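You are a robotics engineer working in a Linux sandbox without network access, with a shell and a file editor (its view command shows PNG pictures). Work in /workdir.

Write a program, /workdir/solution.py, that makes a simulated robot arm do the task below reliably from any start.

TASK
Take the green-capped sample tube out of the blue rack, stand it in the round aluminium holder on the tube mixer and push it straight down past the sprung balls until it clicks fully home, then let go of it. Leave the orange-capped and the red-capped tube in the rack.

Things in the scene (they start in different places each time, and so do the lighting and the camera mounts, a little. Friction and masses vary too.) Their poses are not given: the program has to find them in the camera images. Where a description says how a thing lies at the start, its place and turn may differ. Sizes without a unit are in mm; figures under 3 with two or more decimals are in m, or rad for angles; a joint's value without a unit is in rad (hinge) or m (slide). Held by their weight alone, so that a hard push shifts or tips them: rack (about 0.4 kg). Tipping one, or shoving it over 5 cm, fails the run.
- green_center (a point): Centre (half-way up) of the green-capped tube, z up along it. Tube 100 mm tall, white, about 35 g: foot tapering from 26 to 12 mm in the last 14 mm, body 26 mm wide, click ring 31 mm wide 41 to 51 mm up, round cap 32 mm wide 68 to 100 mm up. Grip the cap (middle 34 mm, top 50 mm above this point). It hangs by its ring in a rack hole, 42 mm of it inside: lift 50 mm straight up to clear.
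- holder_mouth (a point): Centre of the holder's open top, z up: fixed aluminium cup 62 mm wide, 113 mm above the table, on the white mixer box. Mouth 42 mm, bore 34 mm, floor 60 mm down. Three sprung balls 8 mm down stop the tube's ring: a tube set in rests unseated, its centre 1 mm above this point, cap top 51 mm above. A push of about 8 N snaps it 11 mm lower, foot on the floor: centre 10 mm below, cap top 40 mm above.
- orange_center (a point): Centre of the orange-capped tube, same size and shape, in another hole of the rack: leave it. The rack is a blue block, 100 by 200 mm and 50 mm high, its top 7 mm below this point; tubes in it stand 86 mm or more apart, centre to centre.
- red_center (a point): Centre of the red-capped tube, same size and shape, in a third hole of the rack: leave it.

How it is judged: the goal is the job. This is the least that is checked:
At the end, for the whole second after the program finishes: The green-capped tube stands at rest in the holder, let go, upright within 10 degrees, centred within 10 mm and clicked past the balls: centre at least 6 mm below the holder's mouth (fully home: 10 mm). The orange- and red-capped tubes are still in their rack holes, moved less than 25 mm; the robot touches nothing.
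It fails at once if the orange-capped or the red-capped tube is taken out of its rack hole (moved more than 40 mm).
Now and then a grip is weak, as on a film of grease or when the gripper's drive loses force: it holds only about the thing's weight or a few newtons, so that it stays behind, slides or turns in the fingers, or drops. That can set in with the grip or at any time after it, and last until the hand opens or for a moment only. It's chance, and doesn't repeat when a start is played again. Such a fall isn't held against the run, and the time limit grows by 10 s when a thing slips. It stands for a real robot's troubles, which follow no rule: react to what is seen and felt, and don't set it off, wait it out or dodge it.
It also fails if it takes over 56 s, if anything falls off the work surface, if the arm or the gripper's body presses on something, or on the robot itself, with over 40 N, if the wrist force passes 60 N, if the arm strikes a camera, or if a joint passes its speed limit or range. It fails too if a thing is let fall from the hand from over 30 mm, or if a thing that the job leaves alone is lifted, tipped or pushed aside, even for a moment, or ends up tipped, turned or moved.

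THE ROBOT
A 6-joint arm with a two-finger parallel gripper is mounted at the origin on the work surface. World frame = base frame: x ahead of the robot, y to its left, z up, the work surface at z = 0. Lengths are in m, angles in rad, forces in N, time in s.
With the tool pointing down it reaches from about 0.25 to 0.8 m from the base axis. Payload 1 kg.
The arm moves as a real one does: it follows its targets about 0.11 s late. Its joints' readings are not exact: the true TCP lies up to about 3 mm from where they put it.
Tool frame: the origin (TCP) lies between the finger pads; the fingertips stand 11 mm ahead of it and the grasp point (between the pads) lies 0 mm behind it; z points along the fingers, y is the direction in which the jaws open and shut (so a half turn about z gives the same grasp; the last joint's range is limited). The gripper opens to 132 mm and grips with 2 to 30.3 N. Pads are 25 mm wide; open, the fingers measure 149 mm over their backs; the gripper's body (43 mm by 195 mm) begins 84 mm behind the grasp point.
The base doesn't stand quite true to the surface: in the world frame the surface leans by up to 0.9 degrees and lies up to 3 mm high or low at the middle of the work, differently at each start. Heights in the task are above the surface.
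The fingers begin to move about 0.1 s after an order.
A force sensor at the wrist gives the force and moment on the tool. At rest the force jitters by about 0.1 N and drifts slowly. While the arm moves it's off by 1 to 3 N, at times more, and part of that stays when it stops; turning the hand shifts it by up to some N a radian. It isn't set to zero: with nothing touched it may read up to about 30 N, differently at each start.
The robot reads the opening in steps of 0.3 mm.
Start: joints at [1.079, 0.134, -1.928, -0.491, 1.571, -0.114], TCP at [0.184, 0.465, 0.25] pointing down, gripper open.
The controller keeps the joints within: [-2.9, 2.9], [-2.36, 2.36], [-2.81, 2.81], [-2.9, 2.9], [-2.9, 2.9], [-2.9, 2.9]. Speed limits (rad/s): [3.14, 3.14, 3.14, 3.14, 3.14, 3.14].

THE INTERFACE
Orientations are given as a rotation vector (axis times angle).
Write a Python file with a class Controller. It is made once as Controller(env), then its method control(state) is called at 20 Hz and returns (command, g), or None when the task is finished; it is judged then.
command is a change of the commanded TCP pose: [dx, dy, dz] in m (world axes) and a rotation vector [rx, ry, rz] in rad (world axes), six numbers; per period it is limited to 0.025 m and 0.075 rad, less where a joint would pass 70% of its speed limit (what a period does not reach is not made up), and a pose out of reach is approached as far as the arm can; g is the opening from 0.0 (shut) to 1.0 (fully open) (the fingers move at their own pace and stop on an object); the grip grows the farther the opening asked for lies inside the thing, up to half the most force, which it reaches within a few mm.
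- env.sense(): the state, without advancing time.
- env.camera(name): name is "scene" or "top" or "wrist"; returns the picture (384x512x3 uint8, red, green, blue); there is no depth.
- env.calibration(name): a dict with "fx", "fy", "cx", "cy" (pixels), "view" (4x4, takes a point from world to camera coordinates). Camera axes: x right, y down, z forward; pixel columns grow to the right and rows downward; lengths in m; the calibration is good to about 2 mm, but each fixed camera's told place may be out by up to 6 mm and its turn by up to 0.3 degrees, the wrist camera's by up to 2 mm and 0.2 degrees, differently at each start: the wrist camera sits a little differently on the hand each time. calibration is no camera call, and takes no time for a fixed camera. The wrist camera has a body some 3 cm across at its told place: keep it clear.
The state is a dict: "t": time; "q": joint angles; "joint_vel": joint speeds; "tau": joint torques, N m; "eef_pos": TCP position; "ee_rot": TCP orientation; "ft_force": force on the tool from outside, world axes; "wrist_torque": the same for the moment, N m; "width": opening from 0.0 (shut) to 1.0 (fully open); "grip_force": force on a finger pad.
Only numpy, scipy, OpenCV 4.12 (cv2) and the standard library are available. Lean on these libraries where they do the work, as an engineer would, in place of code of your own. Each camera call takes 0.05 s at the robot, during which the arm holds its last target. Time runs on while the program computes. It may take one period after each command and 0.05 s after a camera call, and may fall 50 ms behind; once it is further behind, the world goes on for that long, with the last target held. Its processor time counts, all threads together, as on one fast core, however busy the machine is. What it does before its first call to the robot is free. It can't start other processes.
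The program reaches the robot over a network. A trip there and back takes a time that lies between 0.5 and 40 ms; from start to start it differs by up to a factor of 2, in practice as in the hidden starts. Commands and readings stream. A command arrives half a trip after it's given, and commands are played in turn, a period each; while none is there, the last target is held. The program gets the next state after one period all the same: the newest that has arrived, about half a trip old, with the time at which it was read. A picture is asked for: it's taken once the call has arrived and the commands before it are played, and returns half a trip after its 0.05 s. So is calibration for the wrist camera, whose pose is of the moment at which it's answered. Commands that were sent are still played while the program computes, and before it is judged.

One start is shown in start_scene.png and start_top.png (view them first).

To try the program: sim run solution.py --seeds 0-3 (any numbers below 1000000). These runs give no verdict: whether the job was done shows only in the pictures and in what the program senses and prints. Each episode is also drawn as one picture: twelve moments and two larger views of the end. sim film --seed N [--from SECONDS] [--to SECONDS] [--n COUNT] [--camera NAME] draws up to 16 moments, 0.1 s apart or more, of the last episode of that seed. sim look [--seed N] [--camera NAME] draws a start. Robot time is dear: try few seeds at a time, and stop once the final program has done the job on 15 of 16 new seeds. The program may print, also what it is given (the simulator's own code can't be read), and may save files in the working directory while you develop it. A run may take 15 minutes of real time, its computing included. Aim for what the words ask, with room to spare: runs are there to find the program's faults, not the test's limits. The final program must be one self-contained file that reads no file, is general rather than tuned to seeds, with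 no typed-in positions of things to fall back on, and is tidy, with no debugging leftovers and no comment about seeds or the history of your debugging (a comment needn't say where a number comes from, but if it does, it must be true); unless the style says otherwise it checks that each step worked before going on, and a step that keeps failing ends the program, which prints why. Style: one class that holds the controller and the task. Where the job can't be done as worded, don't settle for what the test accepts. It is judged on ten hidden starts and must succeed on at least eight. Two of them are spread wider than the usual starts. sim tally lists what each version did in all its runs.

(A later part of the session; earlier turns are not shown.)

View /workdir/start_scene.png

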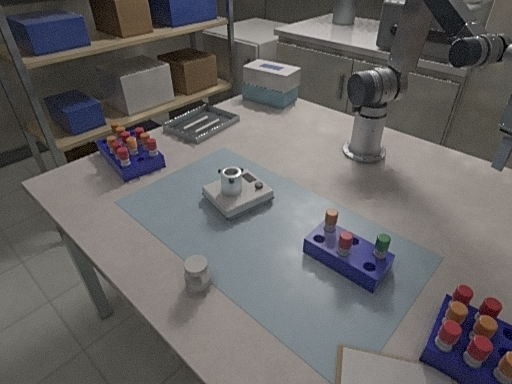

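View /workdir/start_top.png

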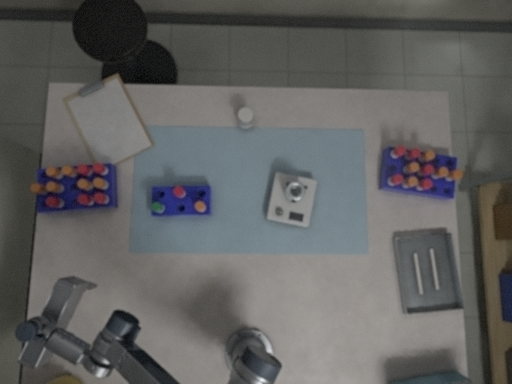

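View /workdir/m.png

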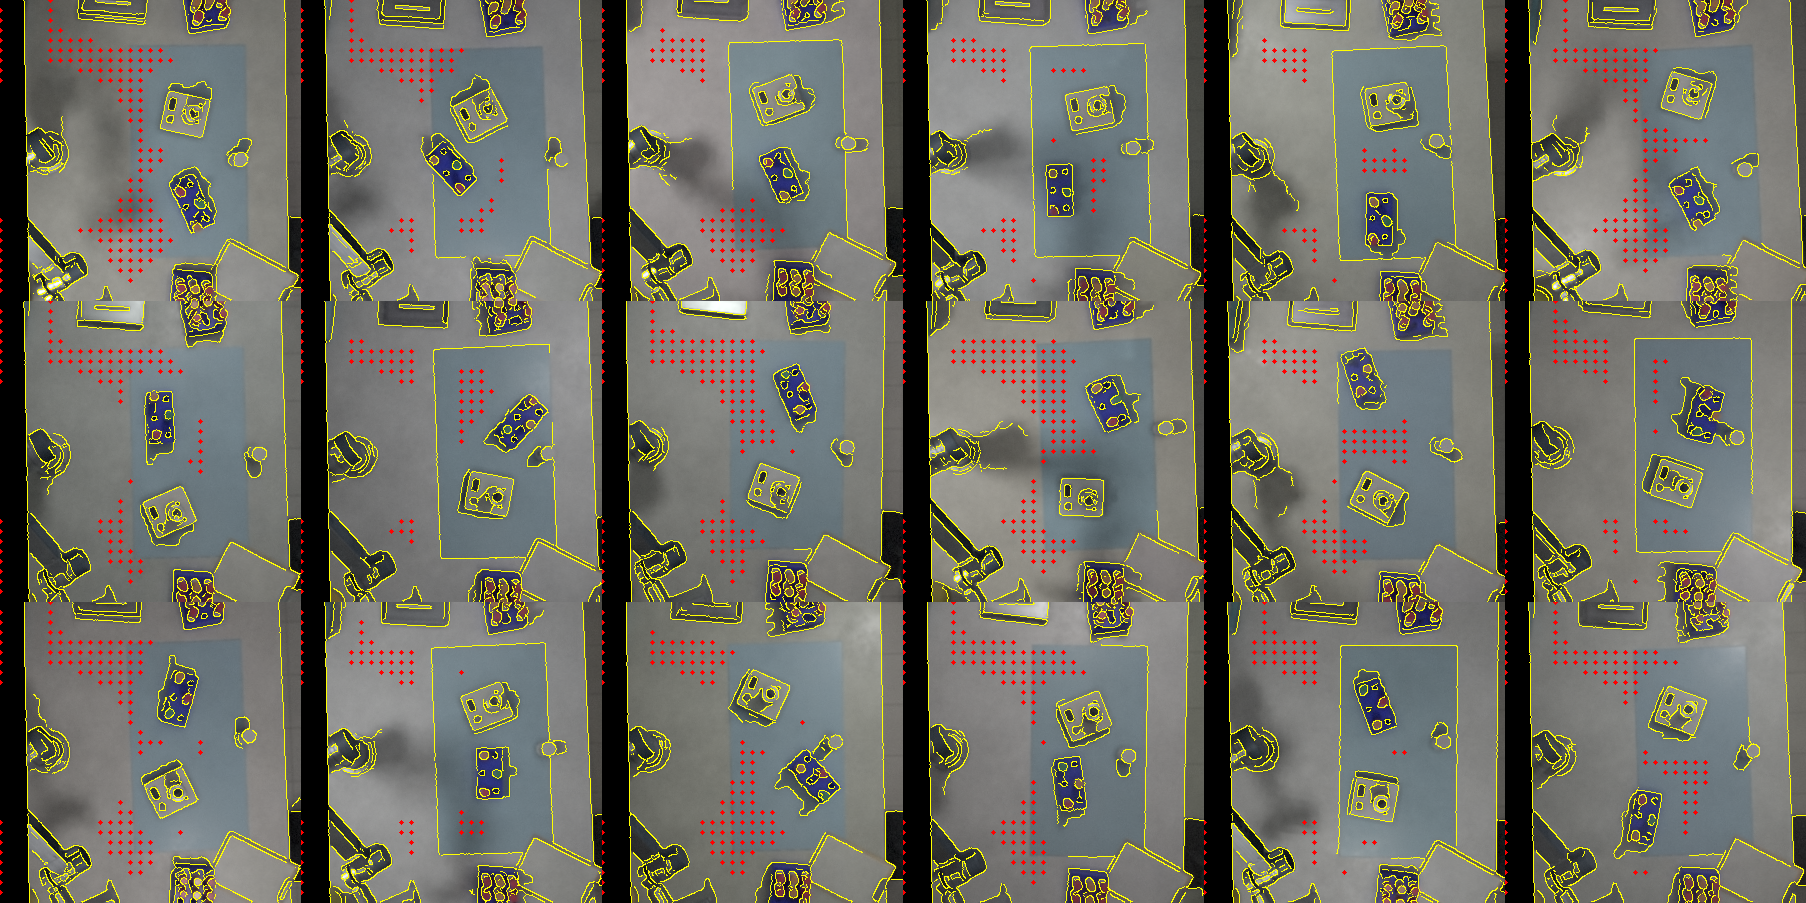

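```bash
cd /workdir; python3 - <<'E'
from ed import *
rep('''        half_size, step = 0.6, 0.004
        image, to_world = plan_view(self.overview[0], (0.4, 0, 0), half_size, step)''','''        step = 0.004
        image, to_world = plan_view(self.overview[0], (0.5, 0, 0), 0.5, step)''')
rep("(0, 0), 1), 25, 50)","(0, 0), 1), 50, 70)")
rep("spots = spots[np.abs(np.linalg.norm(spots, axis=1) - 0.48) < 0.14]","spots = spots[(np.abs(np.linalg.norm(spots, axis=1) - 0.48) < 0.14) & (np.abs(spots[:, 1]) < 0.4)]")
save()
E
sed -i 's/(.4,0,0),.6,/(.5,0,0),.5,/; s/25, 50/50, 70/' edges.py; python3 edges.py
(cat solution.py wrap.py; echo "SALT=0"; cat topple.py) > dev.py; sim run dev.py --seeds 14,17,18
```

View /workdir/m.png

```text
seed 14: ran (28.47 s, 0.05 s of it while the program computed)
  peaks (forces smoothed over 0.04 s; joint_speed as a share of its limit): {'wrist_N': 20.6, 'joint_speed': 0.26}
  printed:
    key 16875
       circ 0.92   circ 0.59   circ 0.47   circ 0.49   circ 0.48   circ 0.49  4.4 s  The holder's mouth is at [0.5412 0.1682 0.1131].
       cap [ 0.5896 -0.0772  0.0935] misfit 0.21
      6.6 s  Step 'move standing tube', try 1.
       laying at [ 0.5807 -0.0321  0.142  -0.9666 -0.2042] 0.18385922457541987
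      9.2 s  Trouble: the grip is weak.
       cap [ 0.5894 -0.077   0.0933] misfit 0.20
     14.6 s  Step 'move standing tube', try 2.
       grasp Grasp(pose=array([ 0.5894, -0.077 ,  0.0933,  0.    ,  0.    ]), width=0.032, clearance=0.0)
       hand 0.2 220 313   hand 0.1 219 313   hand 0.2 217 312   hand 0.2 217 312   cap [0.541  0.1694 0.1375] misfit 0.35
     27.1 s  The cap's top is 40.4 mm above the mouth.
     27.1 s  Done: the tube is home and let go.
seed 17: ran (51.66 s, 0.11 s of it while the program computed)
  peaks (forces smoothed over 0.04 s; joint_speed as a share of its limit): {'wrist_N': 21.75, 'joint_speed': 0.42}
  printed:
    key 12635
       circ 0.84   circ 0.65   circ 0.52   circ 0.48   circ 0.53   circ 0.47  5.0 s  The holder's mouth is at [ 0.5018 -0.1906  0.113 ].
       cap [0.6217 0.0376 0.0964] misfit 0.15
      7.2 s  Step 'move standing tube', try 1.
       laying at [ 0.5782 -0.0452  0.092   0.9061  0.1763] 0.3626696275281316
       hand -0.2 219 311   hand -0.3 219 311   hand -0.7 218 311   test detour 2.4 s
     13.8 s  Trouble: TEST topple.
       cap [ 0.7367 -0.1826  0.0133] misfit 1.40
       fallen [ 0.7369 -0.1822  0.0212] az 18 el 4 misfit 0.05
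     20.3 s  Step 'move fallen tube', try 1.
       overhead Grasp(pose=array([ 0.7028, -0.1933,  0.0217,  0.3142,  0.    ]), width=0.031, clearance=np.float64(0.030738043074551066))
       hand 0.1 140 230   hand 0.3 143 230   hand -0.4 144 230   cap [ 0.5539 -0.0095  0.0155] misfit 1.39
       fallen [ 0.5543 -0.0088  0.0222] az 16 el 4 misfit 0.18
     32.9 s  Step 'move fallen tube', try 2.
       grasp Grasp(pose=array([ 0.5543, -0.0088,  0.0265,  0.2793,  0.6458]), width=0.032, clearance=np.float64(0.013262222265233478))
       hand 5.6 203 293   hand 0.2 203 289   hand -0.3 202 289   hand -0.3 200 275   cap [ 0.5027 -0.1886  0.1378] misfit 0.32
     50.3 s  The cap's top is 40.8 mm above the mouth.
     50.3 s  Done: the tube is home and let go.
seed 18: ran (54.68 s, 0.05 s of it while the program computed)
  peaks (forces smoothed over 0.04 s; joint_speed as a share of its limit): {'wrist_N': 25.78, 'joint_speed': 0.44}
  printed:
    key 3837
       circ 0.79   circ 0.66   circ 0.45   circ 0.39   circ 0.47   circ 0.4  4.0 s  The holder's mouth is at [0.5    0.2044 0.111 ].
       cap [ 0.6233 -0.1694  0.0955] misfit 0.21
      6.7 s  Step 'move standing tube', try 1.
       laying at [0.5566 0.0328 0.092  0.9553 0.2032] 0.5409962625256738
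       hand 0.2 220 312   hand 0.2 220 311   hand -0.2 220 313   test detour 2.5 s
     13.4 s  Trouble: TEST topple.
       cap [0.6117 0.1035 0.012 ] misfit 1.57
       fallen [0.612  0.1041 0.0238] az 52 el 4 misfit 0.30
     17.9 s  Step 'move fallen tube', try 1.
       grasp Grasp(pose=array([0.612 , 0.1041, 0.0284, 0.9076, 0.7854]), width=0.032, clearance=np.float64(0.03175865092901647))
       hand 0.2 207 293   hand 0.2 209 293   hand 0.2 209 293   hand -0.2 208 282   cap [0.5001 0.2056 0.1403] misfit 0.32
     36.4 s  The cap's top is 45.3 mm above the mouth.
     36.4 s  Step 'push again', try 1.
       cap [0.5002 0.205  0.1406] misfit 0.27
     42.0 s  The cap's top is 45.6 mm above the mouth.
     42.0 s  Step 'push again', try 2.
       cap [0.5005 0.2046 0.14  ] misfit 0.32
     47.7 s  The cap's top is 45.0 mm above the mouth.
     47.7 s  Step 'push again', try 3.
       cap [0.5005 0.204  0.1395] misfit 0.31
     53.3 s  The cap's top is 44.5 mm above the mouth.
     53.3 s  Giving up: 'push again' did not work in 3 tries.
seed 14 drawn, picture: /workdir/pics/film_26_14.png
seed 17 drawn, picture: /workdir/pics/film_26_17.png
seed 18 drawn, picture: /workdir/pics/film_26_18.png
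3 run
```

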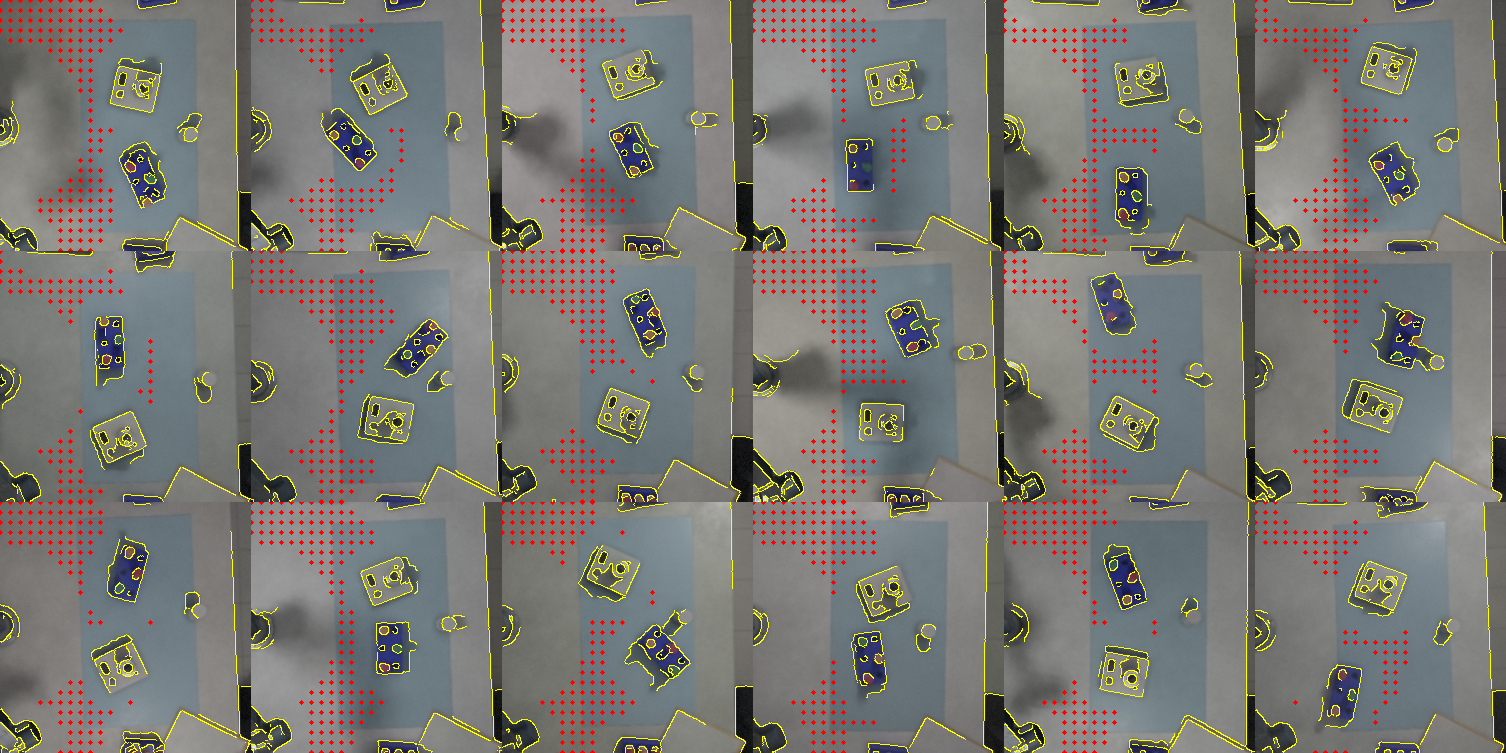

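```bash
cd /workdir; python3 tr.py 3837 30 40.5 2 | awk 'NR<26 || NR>72'; cat > rim.py <<'E'
import pickle,sys,cv2,numpy as np,glob
import solution as S
np.set_printoptions(precision=1,suppress=True,linewidth=170)
ims=[]
for k in ('3837','10459','5605','25695'):
    rec,log=pickle.load(open(f'data/r_{k}.pkl','rb'))
    W=[S.View(*r[2]) for r in rec if r[1]=='wrist']; st=[r[3] for r in rec if r[1]=='wrist']
    m=np.r_[st[2]['eef_pos'][:2],.113]
    for v in W[1:3]+W[-2:]:
        c,s=S.find_circles(v,m,.042,.0004,[.03])[0]; im,A=S.plan_view(v,c,.04,.0002); im=im[...,::-1].copy()
        for a in np.arange(0,6.28,.2): cv2.circle(im,(int(200+150*np.cos(a)),int(200+150*np.sin(a))),1,(0,0,255),-1)
        ims.append(im); print(k,c*1e3,round(s,2))
cv2.imwrite('m.png',np.vstack([np.hstack(ims[i:i+4]) for i in range(0,len(ims),4)]))
E
python3 rim.py
```

View /workdir/m.png

```text
30.03 [ 502.   200.3  164.5 1958.9 -715.6] [0.4 0.2 4.5] [0. 0. 0.] w 31.4 g 15.1
30.13 [ 502.   200.3  162.  1958.9 -715.6] [0.4 0.2 4.5] [-0.4  0.   0.2] w 31.4 g 15.1
30.23 [ 502.   200.3  159.5 1958.9 -715.6] [0.4 0.2 4.5] [-0.1  0.8  0.9] w 31.4 g 15.1
30.33 [ 502.   200.3  157.  1958.9 -715.6] [0.5 0.  4.5] [-0.5  0.6  0.4] w 31.4 g 15.1
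30.43 [ 502.   200.3  154.5 1958.9 -715.6] [ 0.5 -0.   4.5] [-0.1  0.5  1. ] w 31.4 g 15.1
30.53 [ 502.1  200.3  152.  1958.9 -715.6] [0.6 0.  4.5] [-0.3 -0.2  1.1] w 31.4 g 15.1
30.63 [ 502.2  200.3  149.5 1958.9 -715.6] [0.6 0.  4.6] [ 0.6 -1.1  2.8] w 31.4 g 15.1
30.73 [ 502.2  200.3  147.3 1958.9 -715.6] [0.9 0.2 5. ] [-0.5 -1.1  7.2] w 31.4 g 15.1
30.83 [ 502.2  200.1  145.4 1958.9 -715.6] [1.6 0.4 5.2] [-0.5 -2.4  8.6] w 31.4 g 15.1
30.93 [ 502.4  199.9  143.4 1958.9 -715.6] [1.2 0.6 4.9] [ 0.7 -3.1  7.3] w 31.4 g 15.2
31.03 [ 502.7  199.9  140.9 1958.9 -715.6] [0.8 0.4 5.1] [3.  0.4 1.8] w 31.4 g 15.2
31.13 [ 503.1  199.9  138.4 1958.9 -715.6] [0.2 0.4 4.7] [ 3.5  1.  -0.1] w 31.4 g 15.3
31.23 [ 503.4  199.9  136.  1958.9 -715.6] [0.  0.4 4.4] [ 1.8 -0.2  4.8] w 31.4 g 15.2
31.33 [ 503.4  199.9  135.5 1958.9 -715.6] [0.9 1.  4.2] [-5.5 -3.3 17.9] w 31.4 g 15.1
31.43 [ 503.4  199.9  135.5 1958.9 -715.6] [1.6 1.2 3.9] [-6.2 -3.9 21. ] w 31.4 g 15.1
31.53 [ 503.4  199.9  135.5 1958.9 -715.6] [1.6 1.2 3.9] [-6.3 -3.8 20.8] w 31.4 g 15.1
31.63 [ 503.4  199.9  135.5 1958.9 -715.6] [0.5 0.4 1.9] [-0.5  0.7  1.9] w 36.5 g 0.0
31.73 [ 503.4  199.9  135.5 1958.9 -715.6] [-1.2  0.4 -0.8] [-2.  1. -0.] w 52.2 g 0.0
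31.83 [ 503.4  199.9  135.5 1958.9 -715.6] [-1.2  0.3 -1. ] [-2.5  0.9  0.1] w 54.9 g 0.0
31.93 [ 503.4  199.9  136.8 1958.9 -715.6] [-1.2  0.3 -2.4] [-2.3  0.9  0.1] w 55.2 g 0.0
32.03 [ 503.4  199.9  146.7 1958.9 -715.6] [ -1.4   0.2 -12.4] [-2.1  0.8  0.3] w 55.5 g 0.0
32.13 [ 503.4  199.9  163.4 1958.9 -715.6] [ -3.5   0.1 -27.2] [-1.9  1.4 -1.2] w 55.5 g 0.0
32.23 [ 503.4  199.9  181.5 1958.9 -715.6] [ -2.7   0.1 -31.3] [-2.2  0.7 -0.1] w 55.5 g 0.0
32.33 [ 503.4  199.9  195.3 1958.9 -715.6] [ -1.7   0.2 -26.5] [-1.3  2.6  2.1] w 55.5 g 0.0
32.43 [ 503.4  199.9  200.5 1958.9 -715.6] [ -0.9   0.2 -14.6] [-2.6  1.5  0.6] w 55.5 g 0.0
37.35 [500.1 205.6 163.3   0.    0. ] [ 0.8 -0.2  7.6] [ 0.3  2.1 -0.1] w 56.1 g 0.0
37.45 [500.1 205.6 159.3   0.    0. ] [ 0.4 -0.4  6.7] [ 0.1  2.  -0.9] w 56.1 g 0.0
37.55 [500.1 205.6 155.3   0.    0. ] [ 0.3 -0.4  6.4] [-0.3  2.  -0.4] w 56.1 g 0.0
37.65 [500.1 205.6 151.3   0.    0. ] [ 0.4 -0.4  6.4] [-0.3  2.1 -0.7] w 56.1 g 0.0
37.75 [500.1 205.6 147.3   0.    0. ] [ 0.4 -0.4  6.4] [ 0.2  1.9 -0.7] w 56.1 g 0.0
37.85 [500.1 205.6 143.3   0.    0. ] [ 0.4 -0.4  6.4] [-0.4  2.2  0.5] w 56.1 g 0.0
37.95 [500.1 205.6 140.3   0.    0. ] [ 0.3 -0.2  5.4] [-0.7  2.2 -0.6] w 56.1 g 0.0
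38.05 [500.1 205.6 140.3   0.    0. ] [0.  0.  1.6] [ 0.   2.6 -0.3] w 56.1 g 0.0
38.15 [500.1 205.6 140.3   0.    0. ] [-0.2  0.1  0. ] [ 0.1  2.4 -0.6] w 56.1 g 0.0
38.25 [500.1 205.6 140.3   0.    0. ] [-0.   0.2  0.2] [ 0.2  2.4 -0.4] w 56.1 g 0.0
38.35 [500.1 205.6 140.3   0.    0. ] [-0.   0.2  0.2] [ 0.1  2.2 -0.3] w 56.1 g 0.0
38.45 [500.1 205.6 140.3   0.    0. ] [-0.   0.2  0.2] [ 0.   2.3 -0.3] w 41.0 g 0.0
38.55 [500.1 205.6 140.3   0.    0. ] [-0.   0.1  0.2] [-0.5  0.  -0. ] w 31.7 g 15.0
38.65 [500.1 205.6 140.3   0.    0. ] [-0.   0.1  0.2] [-0.4  0.2 -0. ] w 31.7 g 15.0
38.75 [500.1 205.6 140.3   0.    0. ] [-0.   0.1  0.2] [-0.6  0.1  0.1] w 31.7 g 15.0
38.85 [500.1 205.6 137.8   0.    0. ] [-0.   0.1  2.7] [-0.5  0.3  0.1] w 31.7 g 15.0
38.95 [500.1 205.6 135.3   0.    0. ] [0.4 0.2 5.1] [-1.6 -2.1  2.8] w 31.7 g 15.1
39.05 [500.1 205.4 133.7   0.    0. ] [2.1 0.5 6.3] [-2.  -3.5 12.2] w 31.7 g 15.2
39.15 [500.  205.2 133.3   0.    0. ] [3.5 0.7 6.5] [-7.5 -5.9 19.9] w 31.7 g 15.4
39.25 [500.  205.2 133.3   0.    0. ] [3.8 0.6 6.4] [-8.6 -6.9 22. ] w 31.7 g 15.4
39.35 [500.  205.2 133.3   0.    0. ] [3.8 0.6 6.4] [-8.5 -7.1 22.2] w 31.7 g 15.4
39.45 [500.  205.2 133.3   0.    0. ] [2.6 1.3 4.8] [0.5 4.2 1.3] w 36.8 g 0.0
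39.55 [500.  205.2 133.3   0.    0. ] [0.7 0.8 1.5] [ 0.6  2.3 -0.3] w 52.5 g 0.0
39.65 [500.  205.2 133.3   0.    0. ] [0.3 0.7 0.7] [ 0.2  2.4 -0. ] w 55.2 g 0.0
39.75 [500.  205.2 134.6   0.    0. ] [ 0.2  0.7 -0.7] [ 0.3  2.1 -0.2] w 55.5 g 0.0
39.85 [500.  205.2 144.5   0.    0. ] [ -0.3   0.5 -11. ] [0.6 1.9 0.3] w 55.8 g 0.0
39.95 [500.  205.2 161.2   0.    0. ] [ -3.4  -0.4 -27.2] [ 0.6  0.7 -1. ] w 55.8 g 0.0
40.05 [500.  205.2 179.3   0.    0. ] [ -4.   -0.5 -32.8] [ 2.7  1.4 -0.7] w 55.8 g 0.0
40.15 [500.  205.2 193.2   0.    0. ] [ -2.8  -0.2 -27.7] [1.  2.2 0.1] w 55.8 g 0.0
40.25 [500.  205.2 198.3   0.    0. ] [ -1.9   0.1 -15.5] [-1.5  1.1 -1.1] w 55.8 g 0.0
40.35 [494.8 205.2 198.2   0.    0. ] [ 3.9  0.3 -4.7] [ 0.   2.8 -0. ] w 55.8 g 0.0
40.45 [480.7 205.  197.7   0.    0. ] [17.4  0.4 -0.3] [ 1.   2.4 -0.4] w 60.6 g 0.0
3837 [500.1 204.6 113. ] 0.45
3837 [500.5 204.2 113. ] 0.39
3837 [500.5 204.6 113. ] 0.41
3837 [498.9 202.6 113. ] 0.35
10459 [546.9 216.6 113. ] 0.5
10459 [545.7 215.8 113. ] 0.48
10459 [546.5 216.6 113. ] 0.41
10459 [545.7 215.8 113. ] 0.43
5605 [ 541.  -189.1  113. ] 0.37
5605 [ 540.2 -187.9  113. ] 0.39
5605 [ 541.4 -188.7  113. ] 0.4
5605 [ 540.2 -188.7  113. ] 0.35
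25695 [ 531.2 -213.4  113. ] 0.5
25695 [ 530.8 -213.8  113. ] 0.48
25695 [ 531.2 -213.8  113. ] 0.48
25695 [ 530.8 -213.8  113. ] 0.42
```

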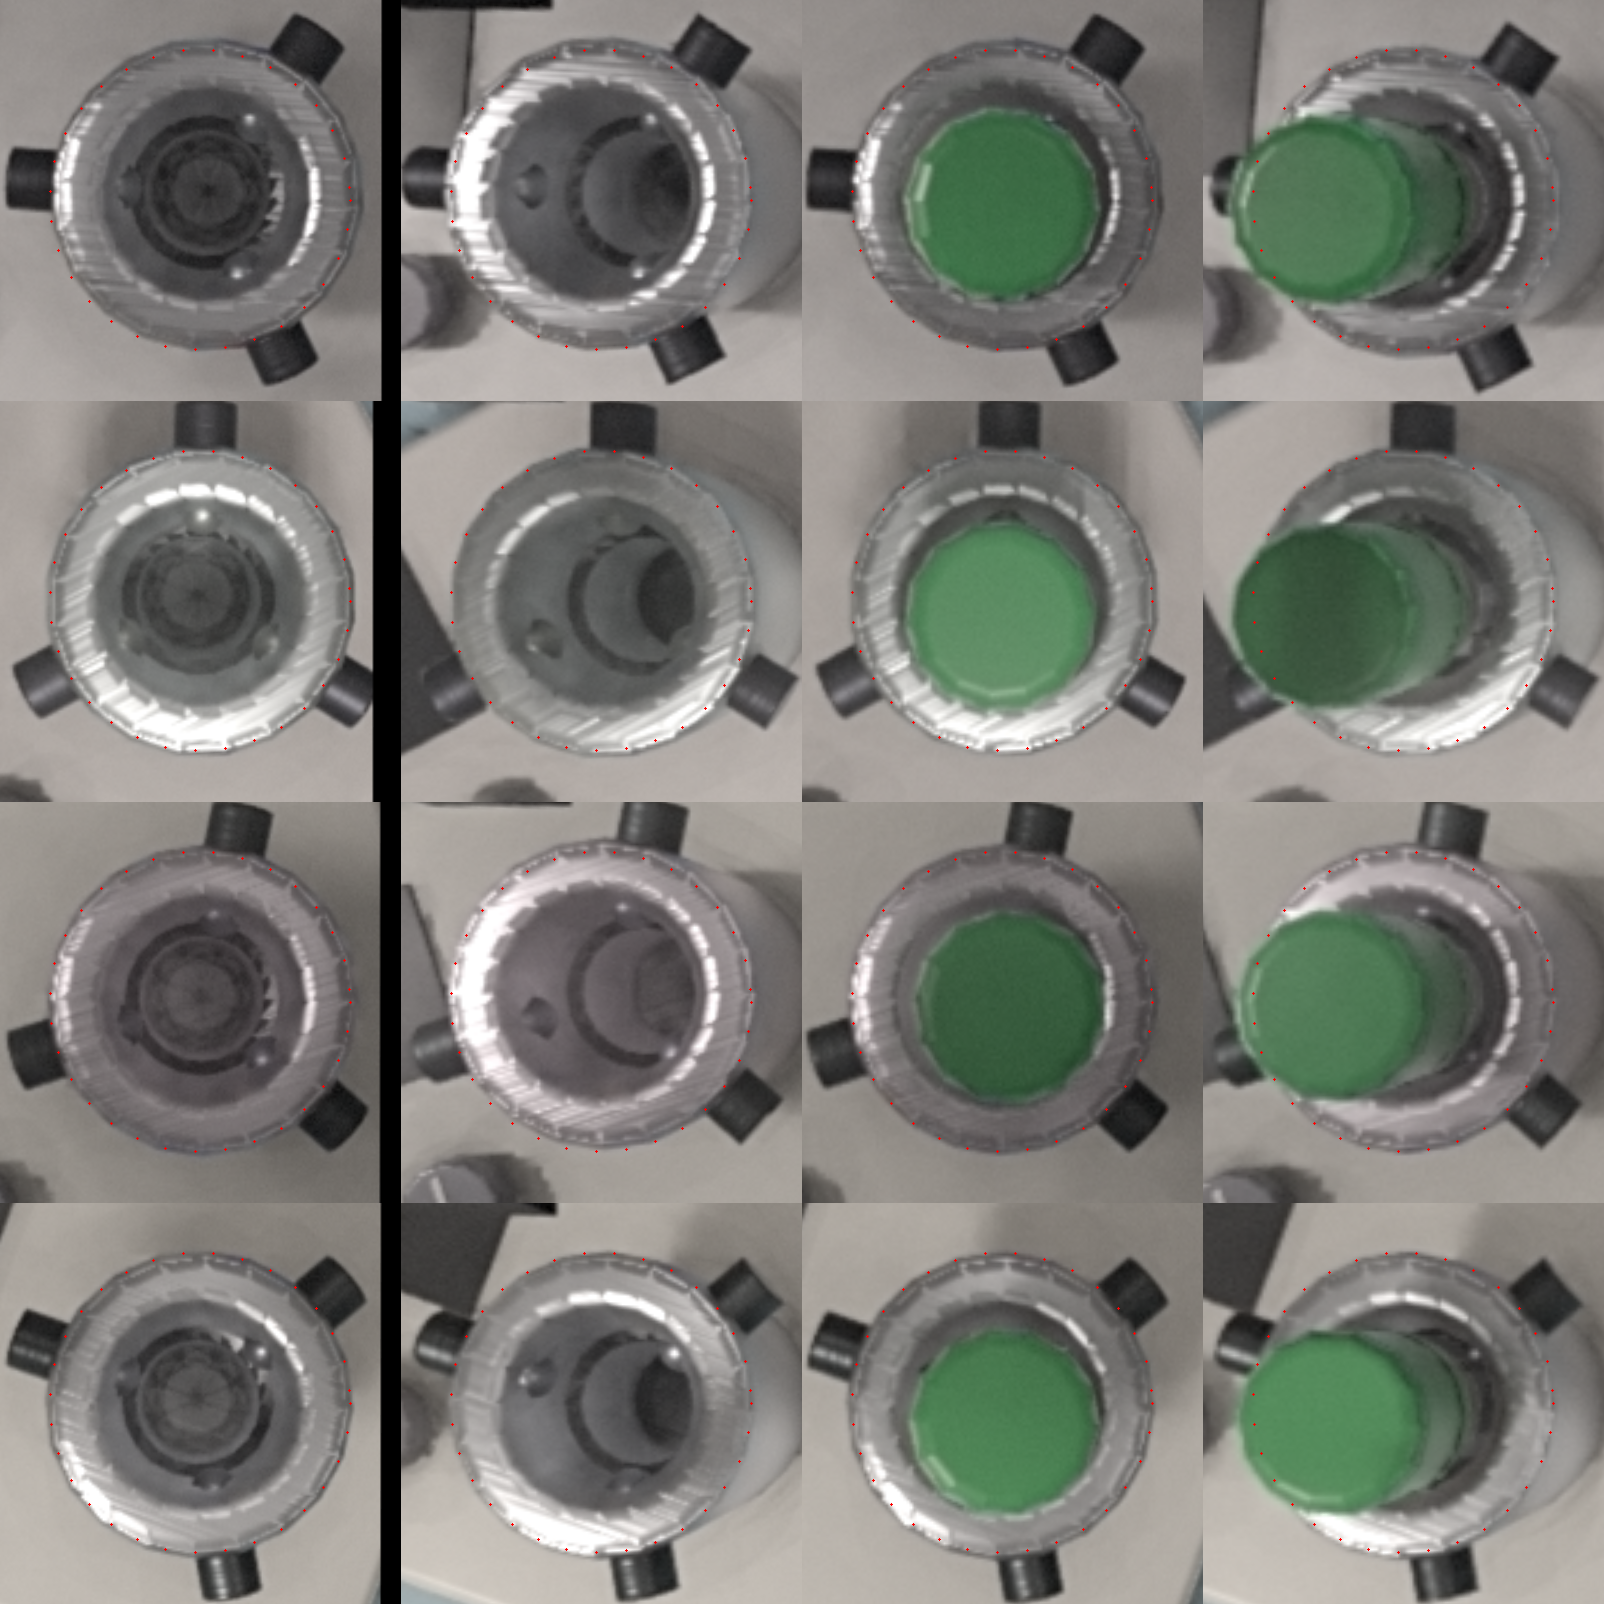

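```bash
cd /workdir; cat > rim2.py <<'E'
import pickle,sys,cv2,numpy as np,glob,time
import solution as S
from scipy.optimize import minimize
from scipy.ndimage import map_coordinates
np.set_printoptions(precision=1,suppress=True,linewidth=170)
ang=np.linspace(0,2*np.pi,180,endpoint=False); C=np.c_[np.cos(ang),np.sin(ang),0*ang]
def fit(views,guess,R=None):
    greys=[cv2.GaussianBlur(cv2.cvtColor(v.image,cv2.COLOR_RGB2GRAY).astype(np.float32),(0,0),.7) for v in views]
    def cost(x,w):
        r=R or x[3]*1e-3
        t=0
        for v,g in zip(views,greys):
            p=S.project(v,guess+x[:3]*1e-3+np.array([r-w,r,r+w])[:,None,None]*C)
            i,m,o=map_coordinates(g,[p[...,1],p[...,0]],order=1,mode='nearest')
            t-=np.mean(np.tanh((i+o-2*m)/(0.15*(m+10))))
        return t/2
    best=None
    for dz in (-4,0,4):
      x=np.array([0,0,dz,30.5][:3 if R else 4],float)
      for w in (.0012,):
        r=minimize(cost,x,args=(w,),method='Nelder-Mead',options=dict(initial_simplex=np.r_[[x],x+np.diag([1,1,2,.5][:len(x)])],xatol=.05,fatol=1e-3)); x=r.x
      if best is None or r.fun<best.fun: best=r
    return guess+best.x[:3]*1e-3,(R or best.x[3]*1e-3),-best.fun
rows=[]
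for f in sorted(glob.glob('data/r_*.pkl')):
    rec,log=pickle.load(open(f,'rb'))
    W=[S.View(*r[2]) for r in rec if r[1]=='wrist']; st=[r[3] for r in rec if r[1]=='wrist']
    m=np.r_[st[2]['eef_pos'][:2],.113]
    for _ in range(2):
        rims=[S.find_circles(v,m,.042,.0004,[.03])[0] for v in W[1:3]]; m=S.triangulate(W[1:3],[S.project(v,r[0]) for v,r in zip(W[1:3],rims)])
    P=[S.green_pixels(v) for v in W[-2:]]
    if any(p is None for p in P): continue
    cap,_=S.fit_standing_cap(W[-2:],P,S.triangulate(W[-2:],[p.mean(0) for p in P]))
    if np.linalg.norm(cap-m)>.05: continue
    g=np.r_[st[2]['eef_pos'][:2],.113]
    t=time.time(); a,r,s=fit(W[1:3],g); b,_,s2=fit(W[1:3],g,.0305); t=time.time()-t
    print(f[7:-4].ljust(6),'old',(cap-m)*1e3,'free',(cap-a)*1e3,'r %.1f s %.2f'%(r*1e3,s),'fixed',(cap-b)*1e3,'%.2f'%s2,'z',round(b[2]*1e3,1),round(t,2))
    rows.append(np.r_[cap-m,cap-a,cap-b]*1e3)
print(np.mean(rows,0),np.std(rows,0))
E
python3 rim2.py
```

```text
10459  old [-0.6  1.6 21.9] free [ 1.9  1.9 29.7] r 31.3 s 0.43 fixed [ 1.   1.2 28.5] 0.32 z 108.4 0.05
12635  old [ 0.8  1.9 24.8] free [ 0.9  1.6 23.7] r 30.3 s 0.72 fixed [ 1.   1.5 24.5] 0.70 z 113.3 0.04
13265  old [ 1.  -0.8 23.5] free [ 1.  -0.9 26.2] r 30.7 s 0.67 fixed [ 0.9 -0.9 25.1] 0.66 z 110.6 0.06
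1579   old [ 0.5  1.  24.6] free [ 0.5  0.7 28.2] r 30.9 s 0.66 fixed [ 0.5  0.7 25.9] 0.65 z 112.9 0.05
16875  old [-0.2  1.3 24.4] free [-0.4  0.9 26.8] r 30.5 s 0.62 fixed [-0.4  0.9 26.8] 0.62 z 110.6 0.06
17803  old [ 1.2 -0.3 23.6] free [ 1.2 -0.8 26.9] r 30.5 s 0.55 fixed [ 1.3 -0.7 25.4] 0.59 z 115.4 0.04
17828  old [-1.7 -1.6 22.8] free [-1.5 -1.5 23. ] r 30.2 s 0.81 fixed [-1.4 -1.5 23.9] 0.77 z 109.9 0.05
22567  old [ 1.9 -1.2 24.7] free [ 1.5 -1.1 29. ] r 31.2 s 0.68 fixed [ 1.5 -0.9 25.5] 0.73 z 114.3 0.05
25695  old [ 0.4  2.  22. ] free [ 0.7  1.7 22.7] r 30.3 s 0.74 fixed [ 0.7  1.6 23.4] 0.71 z 112.7 0.05
30938  old [ 1.2  0.5 25. ] free [ 1.1  0.9 24.6] r 30.3 s 0.62 fixed [ 1.2  0.9 25.1] 0.60 z 113.9 0.05
3837   old [ 0.4 -0.7 27.5] free [ 0.8 -1.4 23.7] r 30.6 s 0.36 fixed [ 0.6 -1.4 23.2] 0.36 z 116.3 0.06
5605   old [ 1.3  0.2 24.9] free [ 2.7  0.4 25. ] r 29.1 s 0.56 fixed [ 2.5  0.7 31.9] 0.55 z 109.0 0.06
5902   old [-0.5  0.2 25.1] free [-1.7 -0.5 24.9] r 29.2 s 0.61 fixed [-3.4  2.6 18.2] 0.34 z 118.0 0.05
8746   old [-0.4  3.2 22.7] free [-0.9  4.4 24.9] r 29.6 s 0.61 fixed [ 0.2  3.9 28.6] 0.43 z 108.2 0.04
911    old [-0.   1.6 26.3] free [ 1.1  1.3 33.3] r 30.8 s 0.54 fixed [ 0.8  1.5 32.4] 0.51 z 111.1 0.04
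9165   old [-0.8  0.2 23.1] free [ 0.9  2.4 26. ] r 30.9 s 0.39 fixed [ 0.6  2.4 24.7] 0.37 z 109.3 0.05
[ 0.3  0.6 24.2  0.6  0.6 26.2  0.5  0.8 25.8] [0.9 1.3 1.5 1.2 1.6 2.7 1.3 1.5 3.3]
```

```bash
cd /workdir; cat > rim3.py <<'E'
import pickle,sys,cv2,numpy as np,glob,time
import solution as S
np.set_printoptions(precision=1,suppress=True,linewidth=170)
def fc(view,centre,radii,sig,faint):
    step=.0004
    image,tw=S.plan_view(view,centre,.042,step)
    grey = cv2.GaussianBlur(np.minimum.reduce(cv2.split(image)).astype(np.float32), (0, 0), 1.0)
    slope = (cv2.Sobel(grey, -1, 1, 0) + 1j * cv2.Sobel(grey, -1, 0, 1)) / 8
    field = (slope / np.hypot(np.abs(slope), faint * grey.mean() + 0.1)) ** 2
    reach=88
    y, x = np.mgrid[-reach:reach + 1, -reach:reach + 1] * step
    band = sum(np.exp(-0.5 * ((np.hypot(x, y) - r) / sig) ** 2) for r in radii)
    kernel = band * np.exp(2j * np.arctan2(y, x)) / band.sum()
    score = cv2.filter2D(field.real, -1, kernel.real) + cv2.filter2D(field.imag, -1, kernel.imag)
    _,b,_,p=cv2.minMaxLoc(score); w=score[p[1]-2:p[1]+3,p[0]-2:p[0]+3]
    d=lambda a:(a[0]-a[2])/(2*(a[0]-2*a[1]+a[2]))
    return tw@[p[0]+d(w[2,1:4]),p[1]+d(w[1:4,2]),1],b
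D=[]
for f in sorted(glob.glob('data/r_*.pkl')):
    rec,log=pickle.load(open(f,'rb'))
    W=[S.View(*r[2]) for r in rec if r[1]=='wrist']; st=[r[3] for r in rec if r[1]=='wrist']
    m=np.r_[st[2]['eef_pos'][:2],.113]
    P=[S.green_pixels(v) for v in W[-2:]]
    cap,_=S.fit_standing_cap(W[-2:],P,S.triangulate(W[-2:],[p.mean(0) for p in P]))
    D.append((W[1:3],m,cap))
def ev(name,f):
    o=[]
    for V,m,cap in D:
        for _ in range(2):
            r=f(V,m); m=S.triangulate(V,[S.project(v,p[0]) for v,p in zip(V,r)])
        o.append(np.r_[(cap-m)*1e3,min(p[1] for p in r)*10])
    o=np.array(o); print(name,o.mean(0),o.std(0),o[:,2].min().round(1),o[:,2].max().round(1),o[:,3].min().round(1))
for faint in (.03,.012):
  for sig in (.0007,.0012):
    for rad in ([.03],[.0305],[.031],[.0305,.02]):
        ev((faint,sig,rad),lambda V,m:[fc(v,m,rad,sig,faint) for v in V])
  ev((faint,'search'),lambda V,m:max(([fc(v,m,[r],.0007,faint) for v in V] for r in (.029,.0295,.03,.0305,.031,.0315)),key=lambda a:a[0][1]+a[1][1]))
E
python3 rim3.py
```

```text
(0.03, 0.0007, [0.03]) [ 0.3  0.6 24.1  4.8] [0.9 1.3 1.4 0.4] 21.5 27.5 3.9
(0.03, 0.0007, [0.0305]) [ 0.1  0.6 23.9  4.8] [0.9 1.2 1.1 0.3] 21.9 25.7 4.0
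(0.03, 0.0007, [0.031]) [-0.2  0.3 27.2  4. ] [1.6 1.6 9.2 0.6] 14.7 51.0 2.7
(0.03, 0.0007, [0.0305, 0.02]) [ 0.2  0.6 23.9  4.9] [0.9 1.2 1.  0.3] 21.8 25.5 4.2
(0.03, 0.0012, [0.03]) [ 0.3  0.6 24.7  3.9] [1.  1.3 1.5 0.2] 21.5 27.1 3.4
(0.03, 0.0012, [0.0305]) [ 0.2  0.6 24.2  3.7] [0.9 1.2 1.2 0.2] 21.8 26.1 3.1
(0.03, 0.0012, [0.031]) [-1.1 -0.4 24.4  3. ] [2.6 3.1 9.3 0.5] 4.5 48.8 2.0
(0.03, 0.0012, [0.0305, 0.02]) [ 0.2  0.6 23.8  4. ] [0.9 1.2 1.  0.2] 21.7 25.2 3.6
(0.03, 'search') [ 0.3  0.6 24.2  5. ] [1.  1.4 1.8 0.3] 21.5 28.7 4.4
(0.012, 0.0007, [0.03]) [ 0.5  0.6 24.9  5.8] [1.3 1.3 2.  0.5] 21.9 30.0 4.8
(0.012, 0.0007, [0.0305]) [ 0.2  0.6 24.1  6. ] [0.9 1.2 1.1 0.3] 22.2 25.6 5.1
(0.012, 0.0007, [0.031]) [-0.2  0.3 27.2  5.2] [1.7 1.7 9.6 0.7] 12.4 52.0 3.7
(0.012, 0.0007, [0.0305, 0.02]) [ 0.2  0.6 24.2  6.2] [1.  1.2 1.1 0.4] 22.2 25.8 5.2
(0.012, 0.0012, [0.03]) [ 0.4  0.6 25.3  5. ] [1.1 1.3 1.6 0.3] 22.0 27.9 4.3
(0.012, 0.0012, [0.0305]) [ 0.2  0.6 24.5  4.7] [0.9 1.2 1.2 0.3] 22.3 26.3 4.0
(0.012, 0.0012, [0.031]) [ 0.8 -0.8 31.5  4.1] [ 4.1  3.8 18.3  0.4] 22.6 97.5 3.3
(0.012, 0.0012, [0.0305, 0.02]) [ 0.2  0.6 24.2  5.2] [1.  1.2 1.1 0.3] 21.9 25.6 4.7
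(0.012, 'search') [ 0.2  0.6 24.2  6. ] [1.2 1.4 1.8 0.2] 21.0 28.0 5.5
```

```bash
cd /workdir; python3 - <<'E'
from ed import *
rep("MOUTH_RADIUS = 0.019\nRIM_RADIUS = 0.030\n","BORE_RADIUS = 0.018\nRIM_RADII = (0.020, 0.0305)\n")
rep("[MOUTH_RADIUS - 0.001], True, 6)","[BORE_RADIUS], dark_inside=True, count=6)")
rep("[MOUTH_RADIUS, RIM_RADIUS]","RIM_RADII")
rep("[RIM_RADIUS]","RIM_RADII")
rep("SEATED_TOLERANCE = 0.0045\n","")
rep('''                if offset[2] < CAP_OVER_MOUTH + SEATED_TOLERANCE:
''','''                # On the balls it is 11 mm too high; a push that met the floor allows more camera error.
                if offset[2] - CAP_OVER_MOUTH < (0.006 if self.felt_floor else 0.003):
''')
rep('''            self.report(f"Step '{name}', try {tries[name]}.")
''','''            self.report(f"Step '{name}', try {tries[name]}.")
            self.felt_floor = False
''')
rep('''        yield from self.descend(lowest, PUSH_FORCE, free_force, speed=0.025)
''','''        self.felt_floor = not (yield from self.descend(lowest, PUSH_FORCE, free_force, speed=0.025))
''')
rep("        self.held = None\n        self.mouth = None\n","        self.held = None\n        self.felt_floor = False\n        self.mouth = None\n")
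rep("0.15 < stretch < 0.67","0.15 < stretch < 0.68")
rep('''        aside = over - [CAMERA_OFFSET, 0, 0, 0, 0]
        if not reachable(aside):
            aside = over + [CAMERA_OFFSET, 0, 0, 0, 0]
''','''        choices = [over - [share * self.camera_mount[0], 0, 0, 0, 0] for share in (1, 0.65, -0.8)]
        aside = next(filter(reachable, choices), over)
''')
rep("CAMERA_OFFSET = 0.077\n","")
save()
E
cat > short.py <<'E'

_ph=Base.push_home
def ph(s,f):
    if getattr(s,'once',False): return (yield from _ph(s,f))
    s.once=True
    if int(s.key)%2==PAR:
        print('   TEST short push')
        yield from s.descend(s.mouth[2]+.038,3,f,.02)
    else:
        print('   TEST lean')
        p=np.r_[s.mouth+[.018,0,.045],0,.38]
        yield from s.move(p)
        yield from s.wait(.3)
    return s.mouth+.03*UP
Base.push_home=ph
E
(cat solution.py wrap.py; echo "PAR=0"; cat short.py) > dev.py; sim run dev.py --seeds 18,19;(cat solution.py wrap.py; echo "PAR=1"; cat short.py) > dev.py; sim run dev.py --seeds 18
```

```text
seed 18: ran (26.77 s)
  peaks (forces smoothed over 0.04 s; joint_speed as a share of its limit): {'wrist_N': 23.16, 'joint_speed': 0.49}
  printed:
    key 3837
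       circ 0.79   circ 0.73   circ 0.48   circ 0.46   circ 0.56   circ 0.51  4.0 s  The holder's mouth is at [0.5012 0.2029 0.116 ].
       cap [ 0.6232 -0.1694  0.0952] misfit 0.20
      6.7 s  Step 'move standing tube', try 1.
       hand 0.2 220 313   hand 0.2 220 312   hand -0.3 220 313   hand 0.3 219 314   TEST lean
       cap [0.5003 0.2038 0.1493] misfit 0.17
     19.0 s  The cap's top is 49.3 mm above the mouth.
     19.0 s  Step 'push again', try 1.
       cap [0.501  0.2038 0.1397] misfit 0.24
     25.4 s  The cap's top is 39.6 mm above the mouth.
     25.4 s  Done: the tube is home and let go.
seed 19: ran (25.46 s)
  peaks (forces smoothed over 0.04 s; joint_speed as a share of its limit): {'wrist_N': 21.06, 'joint_speed': 0.25}
  printed:
    key 8640
       circ 0.86   circ 0.71   circ 0.54   circ 0.51   circ 0.54   circ 0.5  4.0 s  The holder's mouth is at [0.5044 0.2246 0.1141].
       cap [ 0.4718 -0.0464  0.0914] misfit 0.14
      6.3 s  Step 'move standing tube', try 1.
       hand -2.0 220 313   hand -1.7 221 313   hand -1.3 219 313   hand -1.4 218 313   TEST short push
       cap [0.504  0.2235 0.1493] misfit 0.27
     18.0 s  The cap's top is 51.2 mm above the mouth.
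     18.0 s  Step 'push again', try 1.
       cap [0.504  0.2254 0.1392] misfit 0.35
     24.1 s  The cap's top is 41.1 mm above the mouth.
     24.1 s  Done: the tube is home and let go.
seed 18 drawn, picture: /workdir/pics/film_28_18.png
seed 19 drawn, picture: /workdir/pics/film_28_19.png
2 run
seed 18: ran (26.67 s)
  peaks (forces smoothed over 0.04 s; joint_speed as a share of its limit): {'wrist_N': 22.16, 'joint_speed': 0.26}
  printed:
    key 3837
       circ 0.79   circ 0.73   circ 0.48   circ 0.46   circ 0.56   circ 0.51  4.0 s  The holder's mouth is at [0.5012 0.2029 0.116 ].
       cap [ 0.6232 -0.1694  0.0952] misfit 0.20
      6.7 s  Step 'move standing tube', try 1.
       hand 0.2 220 313   hand 0.2 220 312   hand -0.3 220 313   hand 0.3 219 314   TEST short push
       cap [0.5002 0.2038 0.15  ] misfit 0.20
     19.0 s  The cap's top is 50.0 mm above the mouth.
     19.0 s  Step 'push again', try 1.
       cap [0.5006 0.2035 0.1396] misfit 0.26
     25.3 s  The cap's top is 39.6 mm above the mouth.
     25.3 s  Done: the tube is home and let go.
seed 18 drawn, picture: /workdir/pics/film_29_18.png
1 run
```

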